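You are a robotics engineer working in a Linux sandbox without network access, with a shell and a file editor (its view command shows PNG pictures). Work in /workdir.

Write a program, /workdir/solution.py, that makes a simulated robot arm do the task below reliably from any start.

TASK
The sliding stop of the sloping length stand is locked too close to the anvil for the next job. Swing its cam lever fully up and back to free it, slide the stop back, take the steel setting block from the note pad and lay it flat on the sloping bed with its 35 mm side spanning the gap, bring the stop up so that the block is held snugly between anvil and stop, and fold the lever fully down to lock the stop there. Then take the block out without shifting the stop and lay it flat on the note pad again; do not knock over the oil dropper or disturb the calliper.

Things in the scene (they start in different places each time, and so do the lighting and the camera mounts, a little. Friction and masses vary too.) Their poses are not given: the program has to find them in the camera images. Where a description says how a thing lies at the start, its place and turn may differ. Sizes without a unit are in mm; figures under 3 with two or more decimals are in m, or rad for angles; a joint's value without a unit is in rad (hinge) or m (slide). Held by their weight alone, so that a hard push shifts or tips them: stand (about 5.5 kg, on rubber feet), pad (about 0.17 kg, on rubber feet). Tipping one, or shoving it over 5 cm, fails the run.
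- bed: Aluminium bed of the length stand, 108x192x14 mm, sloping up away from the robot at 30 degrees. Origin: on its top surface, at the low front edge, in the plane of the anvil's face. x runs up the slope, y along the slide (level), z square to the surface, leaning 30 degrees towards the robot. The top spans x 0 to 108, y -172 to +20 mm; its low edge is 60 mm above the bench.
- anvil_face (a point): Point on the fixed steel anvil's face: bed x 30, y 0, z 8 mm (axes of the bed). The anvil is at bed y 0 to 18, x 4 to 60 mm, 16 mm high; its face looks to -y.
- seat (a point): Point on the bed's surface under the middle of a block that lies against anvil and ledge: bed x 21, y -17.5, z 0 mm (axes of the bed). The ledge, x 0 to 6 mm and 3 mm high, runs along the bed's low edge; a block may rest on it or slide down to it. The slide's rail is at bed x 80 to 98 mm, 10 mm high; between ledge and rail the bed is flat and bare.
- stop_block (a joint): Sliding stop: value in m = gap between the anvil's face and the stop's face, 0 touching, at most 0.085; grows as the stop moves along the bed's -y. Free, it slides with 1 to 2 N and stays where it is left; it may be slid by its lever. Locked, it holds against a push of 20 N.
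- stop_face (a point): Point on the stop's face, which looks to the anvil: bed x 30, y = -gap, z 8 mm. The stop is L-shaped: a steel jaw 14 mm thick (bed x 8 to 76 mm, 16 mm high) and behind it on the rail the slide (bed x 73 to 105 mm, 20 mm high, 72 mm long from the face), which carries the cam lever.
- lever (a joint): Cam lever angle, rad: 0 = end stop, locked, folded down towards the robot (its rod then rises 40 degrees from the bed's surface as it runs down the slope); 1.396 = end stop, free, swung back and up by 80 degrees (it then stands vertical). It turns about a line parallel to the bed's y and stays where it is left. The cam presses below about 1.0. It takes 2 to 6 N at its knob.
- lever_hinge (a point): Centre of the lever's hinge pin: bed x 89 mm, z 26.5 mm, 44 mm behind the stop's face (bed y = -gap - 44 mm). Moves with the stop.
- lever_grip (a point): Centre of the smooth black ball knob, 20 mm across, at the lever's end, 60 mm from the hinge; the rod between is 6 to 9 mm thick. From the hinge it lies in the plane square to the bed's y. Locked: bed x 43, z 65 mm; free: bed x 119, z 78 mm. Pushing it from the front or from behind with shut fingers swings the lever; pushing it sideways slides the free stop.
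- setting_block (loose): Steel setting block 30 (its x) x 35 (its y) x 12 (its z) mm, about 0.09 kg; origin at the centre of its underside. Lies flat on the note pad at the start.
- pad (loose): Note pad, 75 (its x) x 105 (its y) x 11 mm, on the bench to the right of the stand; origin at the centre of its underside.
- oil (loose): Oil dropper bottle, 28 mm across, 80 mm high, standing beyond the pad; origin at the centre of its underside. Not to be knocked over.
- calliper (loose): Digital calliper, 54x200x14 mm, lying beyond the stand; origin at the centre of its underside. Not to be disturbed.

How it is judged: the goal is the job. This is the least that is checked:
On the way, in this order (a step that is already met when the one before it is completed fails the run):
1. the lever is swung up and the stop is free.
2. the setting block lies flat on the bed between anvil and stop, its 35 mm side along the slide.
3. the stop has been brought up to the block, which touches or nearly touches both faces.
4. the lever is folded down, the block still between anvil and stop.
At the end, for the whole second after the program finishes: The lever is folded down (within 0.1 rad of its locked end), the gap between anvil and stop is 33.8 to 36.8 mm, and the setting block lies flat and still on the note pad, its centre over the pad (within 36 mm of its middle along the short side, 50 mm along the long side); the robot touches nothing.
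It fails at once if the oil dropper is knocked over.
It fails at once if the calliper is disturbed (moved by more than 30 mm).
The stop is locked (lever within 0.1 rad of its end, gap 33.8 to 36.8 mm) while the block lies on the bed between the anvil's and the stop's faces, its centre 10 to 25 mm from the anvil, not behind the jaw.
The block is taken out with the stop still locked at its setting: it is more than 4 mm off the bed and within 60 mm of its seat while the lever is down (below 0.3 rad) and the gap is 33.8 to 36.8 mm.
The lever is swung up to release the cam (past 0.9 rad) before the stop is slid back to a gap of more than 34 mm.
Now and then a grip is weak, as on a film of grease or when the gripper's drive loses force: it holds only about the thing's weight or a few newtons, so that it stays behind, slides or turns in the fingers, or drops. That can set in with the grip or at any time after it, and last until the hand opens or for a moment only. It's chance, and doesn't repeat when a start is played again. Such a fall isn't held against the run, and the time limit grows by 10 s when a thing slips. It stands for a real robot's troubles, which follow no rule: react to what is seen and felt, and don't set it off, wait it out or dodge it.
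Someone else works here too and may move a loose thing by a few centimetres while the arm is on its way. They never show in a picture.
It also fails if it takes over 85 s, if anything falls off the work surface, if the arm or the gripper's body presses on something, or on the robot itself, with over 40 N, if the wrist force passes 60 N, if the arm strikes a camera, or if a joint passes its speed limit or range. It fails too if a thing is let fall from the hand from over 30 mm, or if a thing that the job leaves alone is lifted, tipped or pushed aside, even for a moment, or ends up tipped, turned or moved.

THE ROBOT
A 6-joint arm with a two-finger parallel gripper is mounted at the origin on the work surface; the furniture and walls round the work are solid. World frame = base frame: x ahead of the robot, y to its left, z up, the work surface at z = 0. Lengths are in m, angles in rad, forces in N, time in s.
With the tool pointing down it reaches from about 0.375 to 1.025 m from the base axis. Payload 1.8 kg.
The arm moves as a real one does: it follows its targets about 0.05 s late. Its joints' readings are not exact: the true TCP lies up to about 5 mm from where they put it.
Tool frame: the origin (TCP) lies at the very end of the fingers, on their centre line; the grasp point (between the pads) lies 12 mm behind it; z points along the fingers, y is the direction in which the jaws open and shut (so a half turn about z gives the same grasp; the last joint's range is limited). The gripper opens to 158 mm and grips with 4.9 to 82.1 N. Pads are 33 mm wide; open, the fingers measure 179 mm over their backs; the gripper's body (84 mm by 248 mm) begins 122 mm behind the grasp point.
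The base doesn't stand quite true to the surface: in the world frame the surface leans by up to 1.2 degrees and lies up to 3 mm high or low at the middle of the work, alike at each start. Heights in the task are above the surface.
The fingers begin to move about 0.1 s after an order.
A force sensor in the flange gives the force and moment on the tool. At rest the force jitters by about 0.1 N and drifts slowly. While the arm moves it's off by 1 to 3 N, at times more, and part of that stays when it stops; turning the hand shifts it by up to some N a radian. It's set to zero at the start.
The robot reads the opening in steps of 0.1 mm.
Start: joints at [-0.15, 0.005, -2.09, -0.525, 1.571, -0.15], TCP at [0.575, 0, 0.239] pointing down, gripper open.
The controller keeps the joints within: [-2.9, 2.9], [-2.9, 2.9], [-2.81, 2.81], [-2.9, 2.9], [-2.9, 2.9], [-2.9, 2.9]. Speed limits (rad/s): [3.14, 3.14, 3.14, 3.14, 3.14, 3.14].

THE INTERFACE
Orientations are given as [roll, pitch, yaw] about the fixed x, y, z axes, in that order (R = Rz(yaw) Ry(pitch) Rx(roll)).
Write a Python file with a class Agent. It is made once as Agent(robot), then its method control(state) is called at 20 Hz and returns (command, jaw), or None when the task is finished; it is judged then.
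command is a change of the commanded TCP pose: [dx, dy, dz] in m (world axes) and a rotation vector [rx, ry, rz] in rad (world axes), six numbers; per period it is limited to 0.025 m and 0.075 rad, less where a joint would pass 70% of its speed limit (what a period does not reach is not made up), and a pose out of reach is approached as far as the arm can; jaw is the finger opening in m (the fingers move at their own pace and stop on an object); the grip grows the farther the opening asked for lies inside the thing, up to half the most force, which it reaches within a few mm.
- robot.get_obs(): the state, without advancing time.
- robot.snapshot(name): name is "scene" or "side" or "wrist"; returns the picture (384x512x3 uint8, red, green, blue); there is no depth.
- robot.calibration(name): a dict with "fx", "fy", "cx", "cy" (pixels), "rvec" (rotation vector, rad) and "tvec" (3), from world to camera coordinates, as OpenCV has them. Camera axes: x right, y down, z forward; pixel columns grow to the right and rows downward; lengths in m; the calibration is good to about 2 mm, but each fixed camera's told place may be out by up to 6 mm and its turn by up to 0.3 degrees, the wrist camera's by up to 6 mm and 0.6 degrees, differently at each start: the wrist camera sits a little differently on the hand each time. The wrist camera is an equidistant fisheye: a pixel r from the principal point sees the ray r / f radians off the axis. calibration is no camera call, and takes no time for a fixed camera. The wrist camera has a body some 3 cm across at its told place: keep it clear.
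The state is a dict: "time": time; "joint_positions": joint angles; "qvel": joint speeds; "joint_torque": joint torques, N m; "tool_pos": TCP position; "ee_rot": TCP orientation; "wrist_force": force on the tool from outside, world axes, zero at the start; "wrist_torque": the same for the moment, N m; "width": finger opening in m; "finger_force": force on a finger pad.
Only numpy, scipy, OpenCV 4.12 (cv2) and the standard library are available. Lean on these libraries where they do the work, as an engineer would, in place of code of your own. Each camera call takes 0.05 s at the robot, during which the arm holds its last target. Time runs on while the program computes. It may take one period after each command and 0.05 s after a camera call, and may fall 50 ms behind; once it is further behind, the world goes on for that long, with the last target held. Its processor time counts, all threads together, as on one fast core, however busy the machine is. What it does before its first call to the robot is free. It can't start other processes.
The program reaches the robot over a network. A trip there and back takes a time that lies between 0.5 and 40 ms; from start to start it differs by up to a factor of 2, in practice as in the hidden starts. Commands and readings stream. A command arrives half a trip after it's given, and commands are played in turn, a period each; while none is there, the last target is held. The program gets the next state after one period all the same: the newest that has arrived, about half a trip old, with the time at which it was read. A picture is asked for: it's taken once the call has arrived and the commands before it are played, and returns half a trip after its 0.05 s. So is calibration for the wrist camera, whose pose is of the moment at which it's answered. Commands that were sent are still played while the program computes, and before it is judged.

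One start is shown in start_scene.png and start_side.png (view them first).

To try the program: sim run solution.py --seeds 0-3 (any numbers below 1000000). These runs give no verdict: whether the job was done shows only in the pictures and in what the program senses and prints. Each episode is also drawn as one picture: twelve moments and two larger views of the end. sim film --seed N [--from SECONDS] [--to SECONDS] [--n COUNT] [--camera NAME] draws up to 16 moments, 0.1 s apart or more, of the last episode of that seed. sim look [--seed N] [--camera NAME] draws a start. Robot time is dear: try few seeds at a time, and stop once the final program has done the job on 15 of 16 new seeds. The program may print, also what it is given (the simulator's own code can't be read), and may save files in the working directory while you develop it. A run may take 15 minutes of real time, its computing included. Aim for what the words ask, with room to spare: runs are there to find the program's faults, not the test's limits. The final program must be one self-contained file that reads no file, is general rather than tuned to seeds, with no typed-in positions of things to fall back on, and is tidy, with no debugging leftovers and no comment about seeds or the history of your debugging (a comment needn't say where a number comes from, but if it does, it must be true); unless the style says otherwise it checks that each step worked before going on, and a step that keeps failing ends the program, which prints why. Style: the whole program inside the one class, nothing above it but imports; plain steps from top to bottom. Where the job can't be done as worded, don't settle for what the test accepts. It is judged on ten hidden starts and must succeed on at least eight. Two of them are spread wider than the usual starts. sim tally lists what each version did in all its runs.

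View /workdir/start_scene.png

View /workdir/start_side.png

```bash
cd /workdir; ls -la; sim --help; sim run --help; sim look --help; sim film --help; nproc; python3 -V
```

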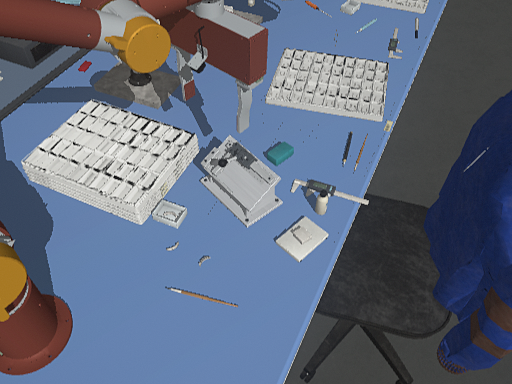

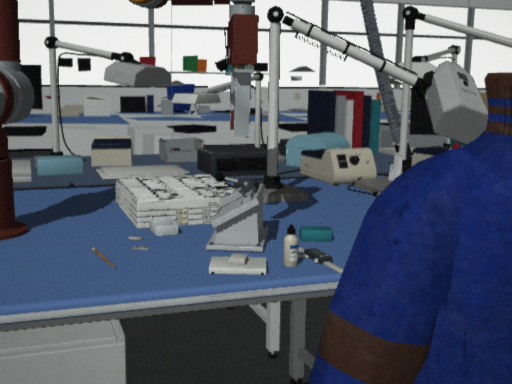

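```text
total 608
drwxr-xr-x  3 agent agent   4096 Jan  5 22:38 .
drwxr-xr-x 23 root  root    4096 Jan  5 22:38 ..
drwxr-xr-x  2 agent agent   4096 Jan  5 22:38 pics
-rw-r--r--  1 agent agent 298065 Jan  1  1970 start_scene.png
-rw-r--r--  1 agent agent 308564 Jan  1  1970 start_side.png
usage: sim [-h] {run,look,film,tally} ...

positional arguments:
  {run,look,film,tally}

options:
  -h, --help            show this help message and exit
usage: sim run [-h] [--seeds SEEDS] [--film] program

positional arguments:
  program

options:
  -h, --help     show this help message and exit
  --seeds SEEDS
  --film
usage: sim look [-h] [--seed SEED] [--camera CAMERA]

options:
  -h, --help       show this help message and exit
  --seed SEED
  --camera CAMERA
usage: sim film [-h] [--seed SEED] [--from START] [--to STOP] [--n N]
                [--camera CAMERA]

options:
  -h, --help       show this help message and exit
  --seed SEED
  --from START
  --to STOP
  --n N
  --camera CAMERA
4
Python 3.13.15
```

```bash
cd /workdir; sim tally; for s in 0 1 2 3; do sim look --seed $s --camera wrist; sim look --seed $s --camera scene; done; ls pics; python3 -c "import cv2,scipy,numpy;print(cv2.__version__)"; python3 -c "import matplotlib"
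```

```text
no runs yet
picture: /workdir/pics/look_1.png
picture: /workdir/pics/look_2.png
picture: /workdir/pics/look_3.png
picture: /workdir/pics/look_4.png
picture: /workdir/pics/look_5.png
picture: /workdir/pics/look_6.png
picture: /workdir/pics/look_7.png
picture: /workdir/pics/look_8.png
look_1.png
look_2.png
look_3.png
look_4.png
look_5.png
look_6.png
look_7.png
look_8.png
4.12.0
Traceback (most recent call last):
  File "<string>", line 1, in <module>
    import matplotlib
ModuleNotFoundError: No module named 'matplotlib'
```

```bash
cd /workdir; python3 -c "
import cv2,numpy as np
im=[cv2.imread(f'pics/look_{i}.png') for i in range(1,9)]
print(im[0].shape)
cv2.imwrite('m.png',np.vstack([np.hstack(im[0::2]),np.hstack(im[1::2])]))"
```

View /workdir/m.png

```text
(384, 512, 3)
```

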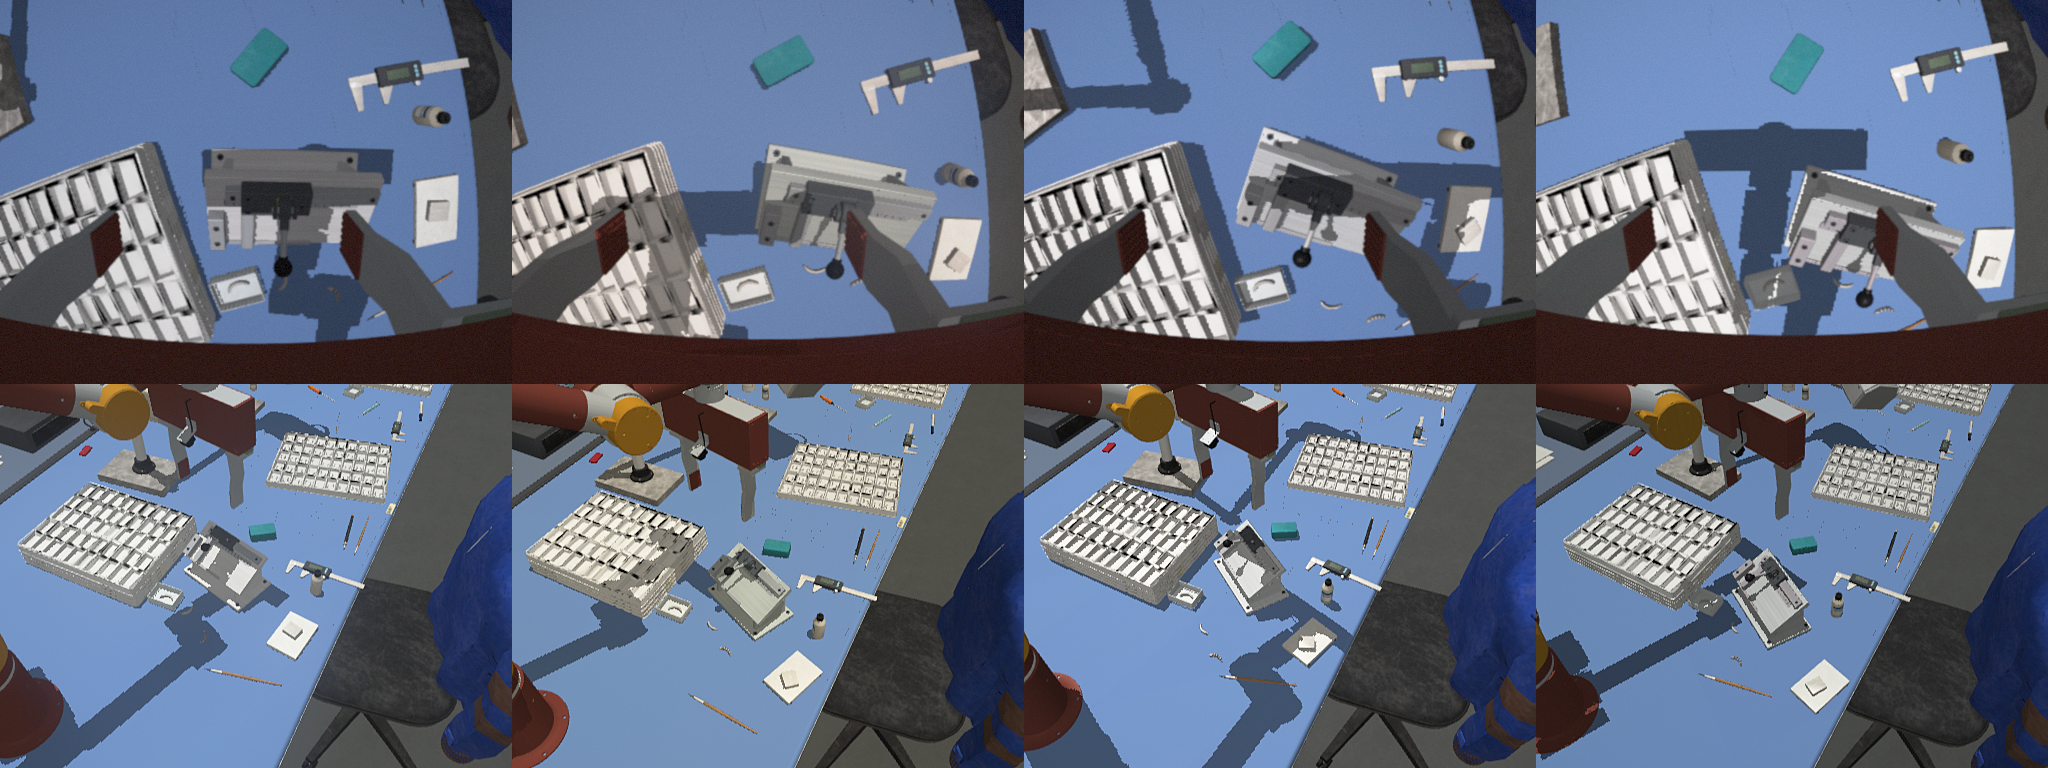

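```bash
cd /workdir; mkdir -p d; cat > probe0.py <<'E'
import numpy as np, cv2, pickle, time
from scipy.spatial.transform import Rotation as Ro
class Agent:
    def __init__(s, robot):
        s.r=robot
    def control(s, st):
        print(st)
        for n in ("scene","side","wrist"):
            c=s.r.calibration(n); print(n,c)
            R=Ro.from_rotvec(np.ravel(c['rvec'])).as_matrix(); print(-R.T@np.ravel(c['tvec']), R.T)
        return None
E
sim run probe0.py --seeds 0
```

```text
seed 0: ran (1.31 s)
  peaks (forces smoothed over 0.04 s; joint_speed as a share of its limit): {'wrist_N': 0.13, 'joint_speed': 0.0}
  printed:
    {'time': 0.0, 'joint_positions': array([-0.1503104 ,  0.00550937, -2.09047061, -0.51827395,  1.57103999,
           -0.15054269]), 'qvel': array([-0.00230375, -0.00046804,  0.000394  , -0.00096908, -0.00424603,
            0.0001861 ]), 'joint_torque': array([-4.57090407e-01, -3.78491975e+01,  3.10713002e+01, -5.52880699e+00,
           -4.63088706e-02,  6.77588497e-03]), 'tool_pos': array([5.72890093e-01, 5.22833232e-04, 2.37068481e-01]), 'ee_rot': array([-3.14031545e+00,  6.79500973e-03,  2.35788009e-04]), 'wrist_force': array([0., 0., 0.]), 'wrist_torque': array([-5.82390398e-05, -8.19441896e-04,  4.95688925e-04]), 'finger_force': 0.0, 'width': 0.15789}
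    scene {'fx': 466.1833918102705, 'fy': 466.1833918102705, 'cx': 255.4254739275235, 'cy': 186.00157978592787, 'rvec': array([ 2.20193049, -1.01588816,  0.34625591]), 'tvec': array([-0.475222  ,  0.30250424,  0.95471143])}
    [ 0.01870866 -0.66414677  0.88734307] [[ 0.66021441 -0.56963258  0.48952595]
     [-0.75002548 -0.46554004  0.46982364]
     [-0.03973292 -0.67734127 -0.73459519]]
    side {'fx': 632.707183186191, 'fy': 632.707183186191, 'cx': 243.59212544079693, 'cy': 192.14690067265917, 'rvec': array([ 1.7219059 , -0.0742086 ,  0.01996759]), 'tvec': array([-0.55614945,  0.10617601,  1.452034  ])}
    [ 0.47777193 -1.45084266  0.30946381] [[ 0.99770955 -0.038109    0.05588708]
     [-0.06100833 -0.15009358  0.98678767]
     [-0.0292172  -0.98793705 -0.15207476]]
    wrist {'fx': 347.15216753981787, 'fy': 347.15216753981787, 'cx': 258.2342049690973, 'cy': 189.45482839123045, 'rvec': array([-2.0877402 ,  2.08921536,  0.26528937]), 'tvec': array([-0.02138849,  0.52244407,  0.61310453])}
    [ 0.65836858 -0.02269069  0.46404567] [[-8.99429795e-04 -9.68644561e-01 -2.48448999e-01]
     [-9.99998425e-01  4.91088984e-04  1.70553195e-03]
     [-1.53004368e-03  2.48450142e-01 -9.68643477e-01]]
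1 run
```

```bash
cd /workdir; cat > probe1.py <<'E'
import numpy as np, cv2, pickle, time, os
from scipy.spatial.transform import Rotation as Ro
class Agent:
    def __init__(s, robot):
        s.r=robot; s.g=None; s.log=[]
    def control(s, st):
        s.st=st
        if s.g is None:
            s.p=st['tool_pos'].copy(); s.R=Ro.from_euler('xyz',st['ee_rot']); s.jaw=.158; s.g=s.run()
        return next(s.g,None)
    def move(s,p,R,v=.3,w=1.1):
        p=np.array(p);d=p-s.p; r=(R*s.R.inv()).as_rotvec()
        n=int(max(np.linalg.norm(d)/v,np.linalg.norm(r)/w)*1.3/.05)+3
        u=np.linspace(0,1,n+1);u=u*u*(3-2*u)
        for k in np.diff(u): yield np.r_[d*k,r*k],s.jaw
        s.p=p;s.R=R
        for i in range(8): yield np.zeros(6),s.jaw
    def shot(s,name):
        im=s.r.snapshot('wrist');c=s.r.calibration('wrist');st=s.r.get_obs()
        s.log.append((name,im,c,st))
        R=Ro.from_rotvec(c['rvec']);T=Ro.from_euler('xyz',st['ee_rot'])
        print(name,round(st['time'],2),st['width'],(T.inv().apply(-R.inv().apply(c['tvec'])-st['tool_pos'])*1e3).round(2),(T.inv()*R.inv()).as_euler('xyz',degrees=True).round(2),((st['tool_pos']-s.p)*1e3).round(2),(T*s.R.inv()).as_rotvec(degrees=True).round(2),st['wrist_force'].round(2),st['joint_positions'].round(2))
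    def run(s):
        D=lambda yaw,t=0: Ro.from_euler('y',-t,degrees=True)*Ro.from_euler('xyz',[180,0,yaw],degrees=True)
        s.shot('start')
        yield from s.move([.52,-.08,.23],D(0)); s.shot('B')
        yield from s.move([.49,-.08,.18],D(0,30)); s.shot('C')
        s.jaw=.05
        yield from s.move([.49,-.04,.19],D(90,30)); s.shot('D')
        yield from s.move([.49,-.04,.19],D(0,15)); s.shot('D1')
        yield from s.move([.49,-.04,.19],D(-90,30)); s.shot('D2')
        yield from s.move([.48,-.29,.19],D(-90)); s.shot('E0')
        s.jaw=.09
        yield from s.move([.48,-.29,.095],D(-90)); s.shot('E1')
        yield from s.move([.47,-.29,.06],D(0)); s.shot('E2')
        s.jaw=0
        yield from s.move([.40,-.29,.1],D(0),v=.1); s.shot('F')
        pickle.dump(s.log,open('d/p1_%d.pkl'%len([f for f in os.listdir('d') if f.startswith('p1')]),'wb'))
E
sim run probe1.py --seeds 0; sim run probe1.py --seeds 1; ls d
```

```text
seed 0: ran (17.72 s)
  peaks (forces smoothed over 0.04 s; joint_speed as a share of its limit): {'wrist_N': 4.03, 'joint_speed': 0.71}
  printed:
    start 0.06 0.15789 [  83.93   22.95 -227.62] [-1.399e+01 -2.000e-02  9.006e+01] [ 0.01 -0.09  0.01] [-0.01  0.   -0.01] [ 0.31 -0.17 -0.02] [-0.15  0.01 -2.09 -0.52  1.57 -0.15]
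    B 1.07 0.15789 [  83.93   22.94 -227.61] [-1.399e+01 -1.000e-02  9.006e+01] [ 2.29 -0.52  2.88] [-0.13 -0.51 -0.  ] [ 0.2   0.34 -0.11] [-0.32 -0.1  -2.21 -0.55  1.57 -0.32]
    C 2.29 0.15789 [  83.94   22.95 -227.61] [-1.399e+01 -1.000e-02  9.006e+01] [ 3.5  -1.13  2.45] [-0.11  0.13 -0.07] [-0.6   0.02  1.19] [-0.48  0.05 -2.76 -1.7   1.8  -0.42]
    D 4.76 0.050046 [  83.92   22.96 -227.61] [-1.400e+01 -1.000e-02  9.006e+01] [ 3.01 -0.6   2.51] [-0.13 -0.12 -0.09] [-8.17 -6.48 -4.14] [-0.37  0.01 -2.77 -1.7   1.75 -1.9 ]
    D1 7.22 0.050046 [  83.93   22.94 -227.6 ] [-1.400e+01 -2.000e-02  9.006e+01] [ 2.51 -0.51  1.88] [-0.07  0.18 -0.02] [-0.3   0.84 -0.06] [-0.31 -0.16 -2.56 -1.08  1.65 -0.3 ]
    D2 9.69 0.049932000000000004 [  83.93   22.94 -227.61] [-1.399e+01 -2.000e-02  9.006e+01] [ 3.1  -0.76  2.43] [0.15 0.05 0.05] [ 5.38 -9.82  3.78] [-0.38 -0.   -2.76 -1.68  1.76  1.24]
    E0 11.35 0.050046 [  83.94   22.94 -227.62] [-1.399e+01 -2.000e-02  9.006e+01] [2.59 0.34 0.32] [0.28 0.17 0.  ] [ 5.01 -8.66 -1.01] [-0.7   0.05 -2.18 -0.65  1.57  0.88]
    E1 12.36 0.089946 [  83.93   22.95 -227.62] [-1.399e+01 -2.000e-02  9.006e+01] [ 3.07 -0.58  2.32] [0.18 0.09 0.01] [ 5.76 -8.21 -0.14] [-0.7   0.24 -2.27 -0.93  1.57  0.87]
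    E2 14.82 0.089946 [  83.93   22.95 -227.59] [-1.400e+01 -2.000e-02  9.006e+01] [ 2.8  -0.8   2.29] [-0.07  0.14 -0.03] [-0.21 -0.14 -0.45] [-0.71  0.31 -2.31 -1.05  1.57 -0.71]
    F 16.43 0.000456 [  83.94   22.95 -227.61] [-1.400e+01 -1.000e-02  9.006e+01] [ 2.67 -0.74  2.5 ] [-0.1   0.14 -0.03] [-0.61  0.48 -0.23] [-0.8   0.1  -2.43 -0.96  1.57 -0.8 ]
seed 0 drawn, picture: /workdir/pics/film_2_0.png
1 run
seed 1: ran (17.76 s)
  peaks (forces smoothed over 0.04 s; joint_speed as a share of its limit): {'wrist_N': 4.04, 'joint_speed': 0.71}
  printed:
    start 0.06 0.15789 [  83.93   22.96 -227.6 ] [-1.399e+01 -2.000e-02  9.006e+01] [ 0.03 -0.08  0.04] [-0.01 -0.   -0.  ] [ 0.27 -0.17  0.05] [-0.15  0.01 -2.09 -0.52  1.57 -0.15]
    B 1.07 0.15789 [  83.94   22.94 -227.62] [-1.400e+01 -1.000e-02  9.006e+01] [ 2.28 -0.52  2.88] [-0.13 -0.51  0.  ] [-0.05  0.9   0.52] [-0.32 -0.1  -2.21 -0.55  1.57 -0.32]
    C 2.29 0.15789 [  83.93   22.93 -227.59] [-1.400e+01 -2.000e-02  9.006e+01] [ 3.52 -1.17  2.5 ] [-0.11  0.12 -0.06] [-1.36  0.45  1.66] [-0.48  0.05 -2.76 -1.7   1.8  -0.42]
    D 4.76 0.050046 [  83.93   22.96 -227.61] [-1.400e+01 -1.000e-02  9.006e+01] [ 3.02 -0.64  2.53] [-0.13 -0.12 -0.09] [-1.26  7.43  1.65] [-0.37  0.01 -2.77 -1.7   1.75 -1.9 ]
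    D1 7.22 0.050046 [  83.94   22.93 -227.6 ] [-1.399e+01 -1.000e-02  9.006e+01] [ 2.5  -0.5   1.88] [-0.07  0.18 -0.02] [-1.15 -0.06  0.46] [-0.31 -0.16 -2.56 -1.08  1.65 -0.3 ]
    D2 9.69 0.049932000000000004 [  83.95   22.95 -227.6 ] [-1.399e+01 -1.000e-02  9.006e+01] [ 3.11 -0.75  2.47] [0.15 0.04 0.05] [-7.79  1.72 -1.94] [-0.38 -0.   -2.76 -1.68  1.76  1.24]
    E0 11.36 0.050046 [  83.94   22.95 -227.59] [-1.400e+01 -1.000e-02  9.006e+01] [2.61 0.29 0.38] [0.28 0.17 0.  ] [-6.7   1.33 -0.29] [-0.7   0.05 -2.18 -0.65  1.57  0.88]
    E1 12.38 0.089946 [  83.95   22.94 -227.64] [-1.399e+01 -2.000e-02  9.007e+01] [ 3.05 -0.57  2.36] [0.18 0.09 0.  ] [-7.27  1.33 -0.16] [-0.7   0.24 -2.27 -0.93  1.57  0.87]
    E2 14.84 0.089946 [  83.94   22.96 -227.61] [-1.399e+01 -1.000e-02  9.006e+01] [ 2.8  -0.78  2.29] [-0.07  0.15 -0.03] [0.47 0.73 0.37] [-0.71  0.31 -2.31 -1.05  1.57 -0.71]
    F 16.46 0.000456 [  83.95   22.95 -227.62] [-1.399e+01 -1.000e-02  9.006e+01] [ 2.66 -0.75  2.51] [-0.1   0.14 -0.03] [ 0.01 -0.04  0.07] [-0.8   0.1  -2.43 -0.96  1.57 -0.8 ]
seed 1 drawn, picture: /workdir/pics/film_3_1.png
1 run
p1_0.pkl
p1_1.pkl
```

```bash
cd /workdir; cat > v.py <<'E'
import pickle,cv2,numpy as np,sys
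L=pickle.load(open(sys.argv[1],'rb'))
im=[cv2.putText(l[1][...,::-1].copy(),l[0],(5,20),0,.7,(0,255,255),2) for l in L]
while len(im)%4: im.append(im[0]*0)
cv2.imwrite(sys.argv[2],np.vstack([np.hstack(im[i:i+4]) for i in range(0,len(im),4)]))
E
python3 v.py d/p1_0.pkl m.png;python3 v.py d/p1_1.pkl m2.png
```

View /workdir/m.png

View /workdir/m2.png

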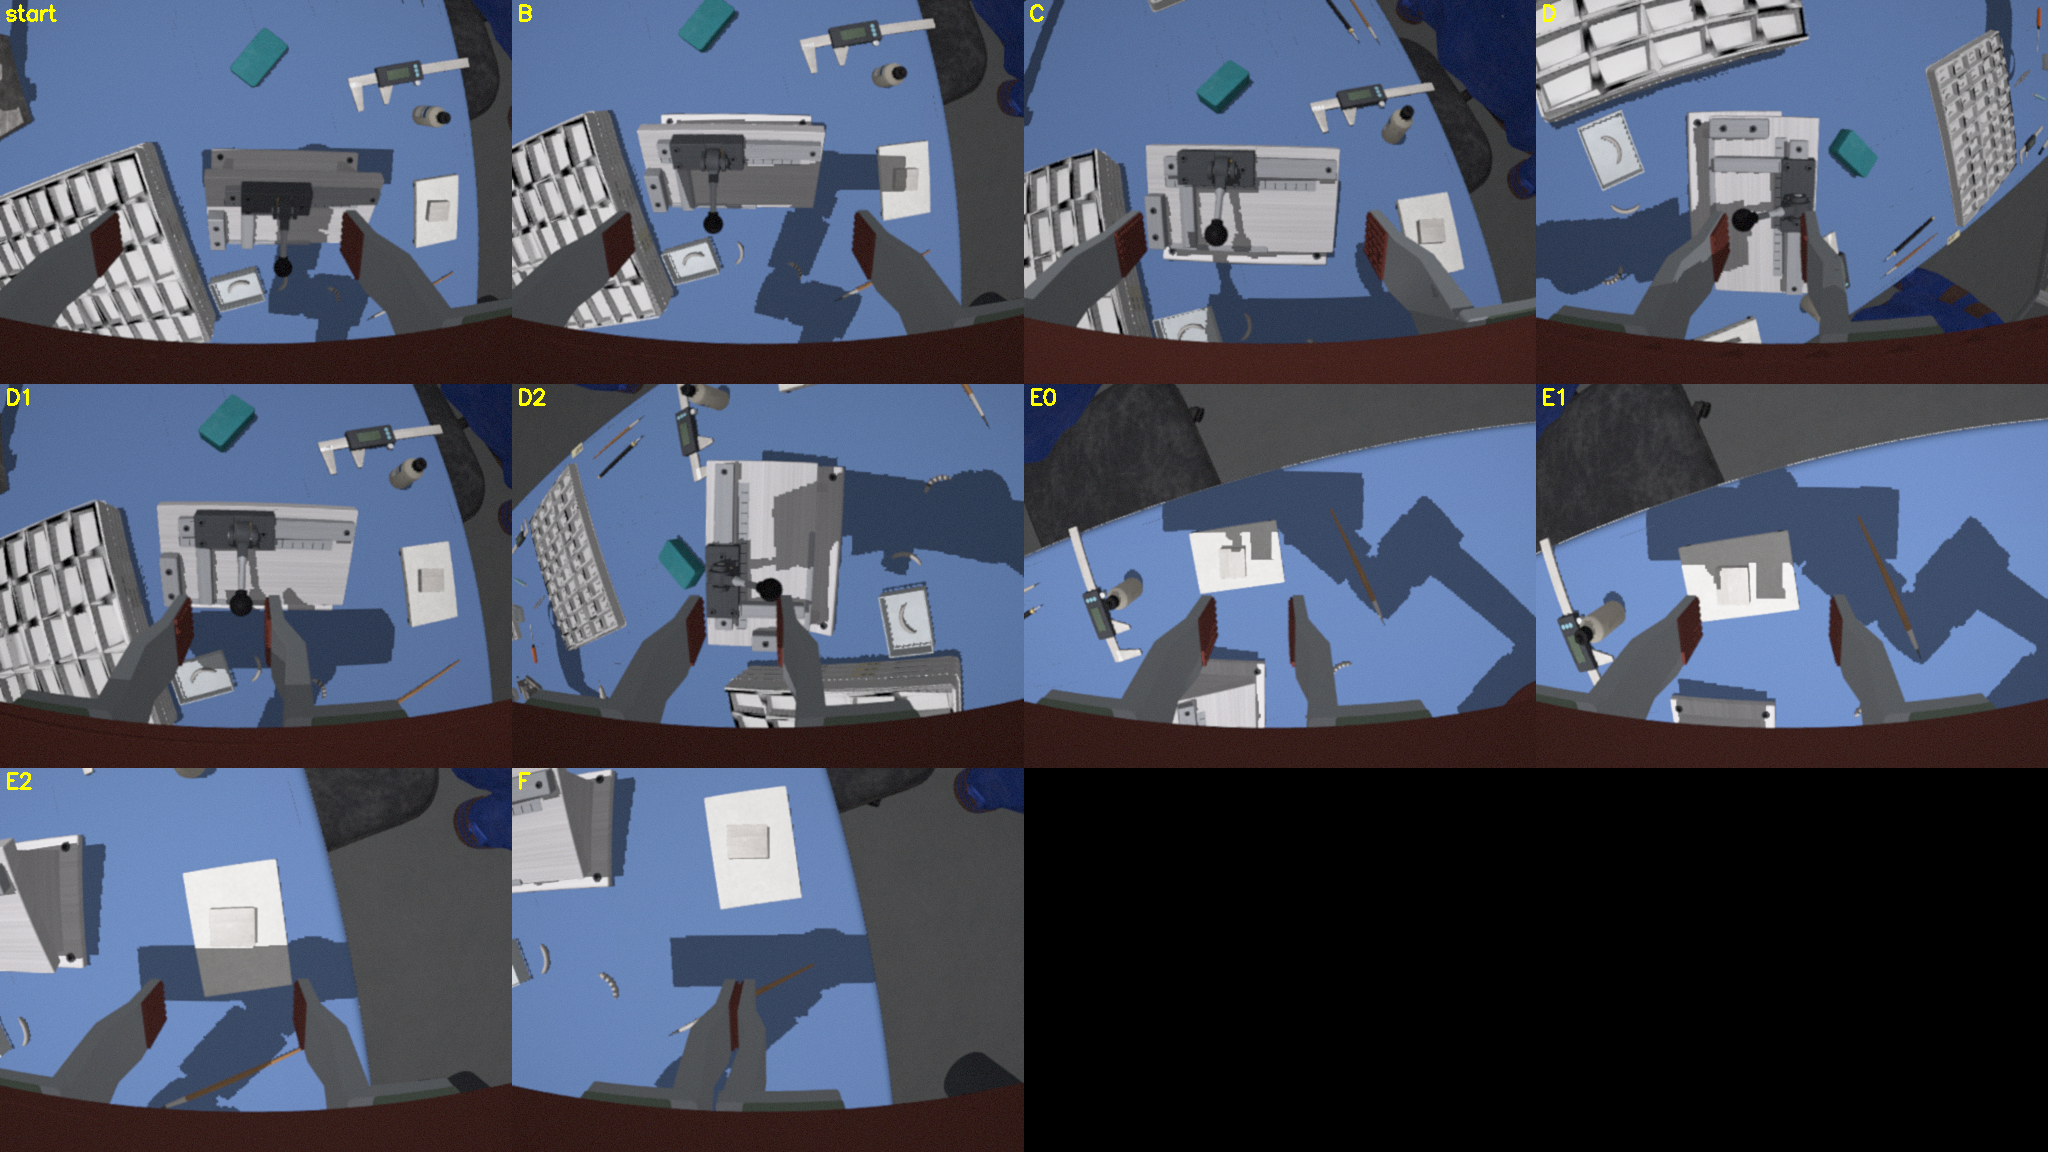

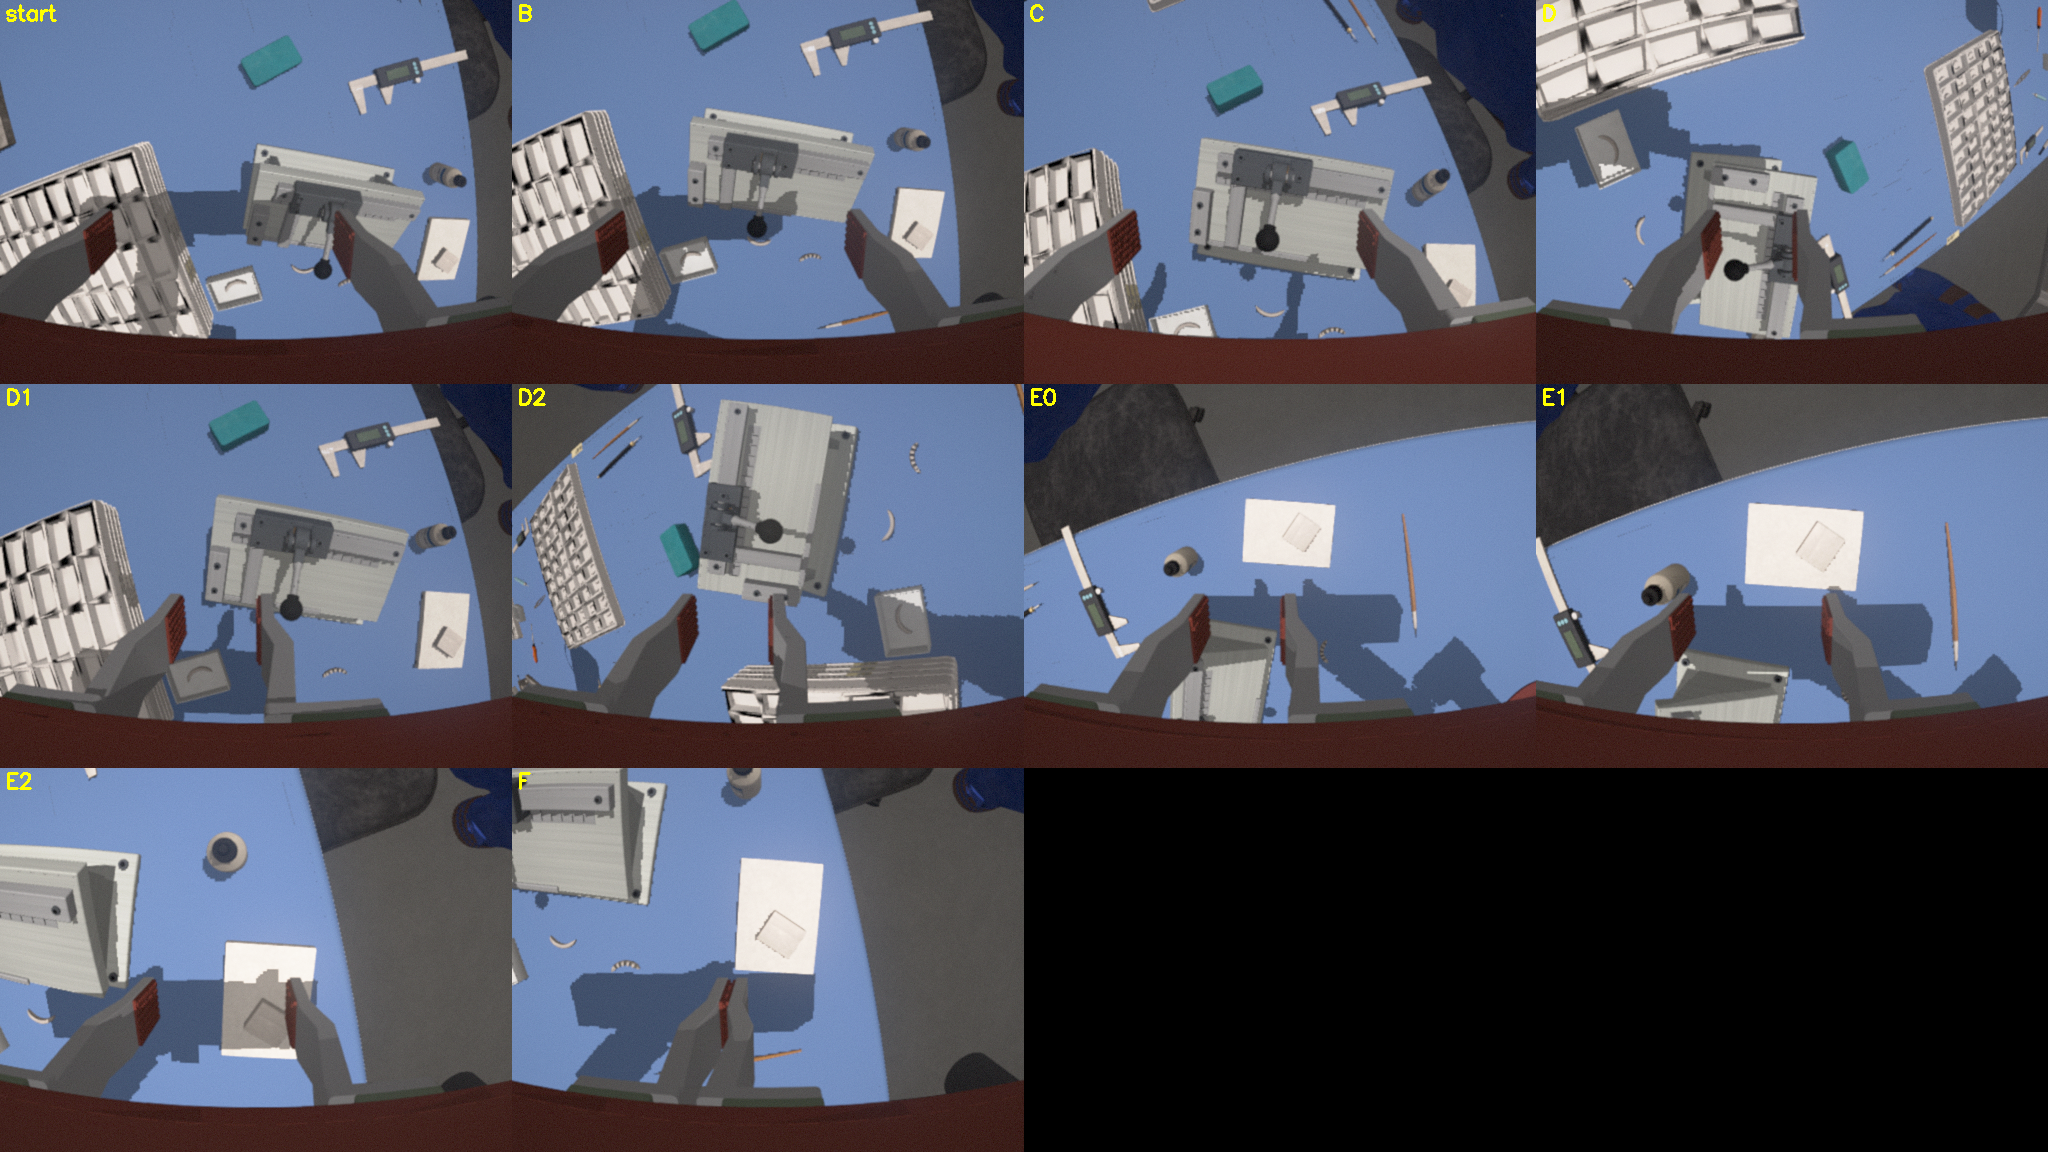

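```bash
cd /workdir; cat > kin.py <<'E'
import pickle,numpy as np,cv2
from scipy.spatial.transform import Rotation as Ro
L=pickle.load(open('d/p1_0.pkl','rb'))
A=[];b=[]
def cols(q):
    R1=Ro.from_euler('z',q[0]);R2=R1*Ro.from_euler('y',q[1]);R3=R2*Ro.from_euler('y',-q[2]);R4=R3*Ro.from_euler('y',q[3]);R5=R4*Ro.from_euler('z',q[4]-np.pi/2)
    return np.array([[0,0,1],R1.apply([0,1,0]),R2.apply([0,0,1]),R3.apply([0,0,1]),R4.apply([0,0,1])]).T,R5
for n,im,c,st in L:
    M,R5=cols(st['joint_positions']);z=Ro.from_euler('xyz',st['ee_rot']).apply([0,0,1])
    print(R5.apply([1,0,0]).round(3),z.round(3))
    A.append(np.c_[M,z]);b.append(st['tool_pos'])
A=np.vstack(A);b=np.hstack(b);x=np.linalg.lstsq(A,b,rcond=None)[0];print(x,np.abs(A@x-b).max())
L1=pickle.load(open('d/p1_1.pkl','rb'))
print(L[0][2],L1[0][2])
def z(l,x,y,w=250,h=190): return cv2.resize(l[1][y:y+h,x:x+w,::-1],None,fx=4,fy=4,interpolation=cv2.INTER_CUBIC)
cv2.imwrite('m.png',np.vstack([np.hstack([z(L[2],90,110),z(L1[2],150,110)]),np.hstack([z(L[3],100,100),z(L1[5],130,10,250,190)]),np.hstack([z(L[8],100,100),z(L1[9],130,100)])]))
E
python3 kin.py
```

View /workdir/m.png

```text
[-0.007  0.001 -1.   ] [-0.007  0.001 -1.   ]
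[ 0.009 -0.002 -1.   ] [ 0.009 -0.002 -1.   ]
[ 0.498 -0.002 -0.867] [ 0.498 -0.002 -0.867]
[ 0.502 -0.003 -0.865] [ 0.502 -0.003 -0.865]
[ 0.256 -0.001 -0.967] [ 0.256 -0.001 -0.967]
[ 0.499  0.003 -0.866] [ 0.499  0.003 -0.866]
[-0.003  0.005 -1.   ] [-0.003  0.005 -1.   ]
[-0.002  0.003 -1.   ] [-0.002  0.003 -1.   ]
[-0.003 -0.001 -1.   ] [-0.003 -0.001 -1.   ]
[-0.002 -0.002 -1.   ] [-0.002 -0.002 -1.   ]
[0.3041  0.08623 0.45174 0.42304 0.19995 0.30529] 6.661338147750939e-16
{'fx': 347.15216753981787, 'fy': 347.15216753981787, 'cx': 258.2342049690973, 'cy': 189.45482839123045, 'rvec': array([-2.08762378,  2.08930695,  0.26511857]), 'tvec': array([-0.0214518 ,  0.52248844,  0.61312211])} {'fx': 347.15216753981787, 'fy': 347.15216753981787, 'cx': 258.2342049690973, 'cy': 189.45482839123045, 'rvec': array([-2.08762378,  2.08930695,  0.26511857]), 'tvec': array([-0.02144999,  0.52248939,  0.61311918])}
```

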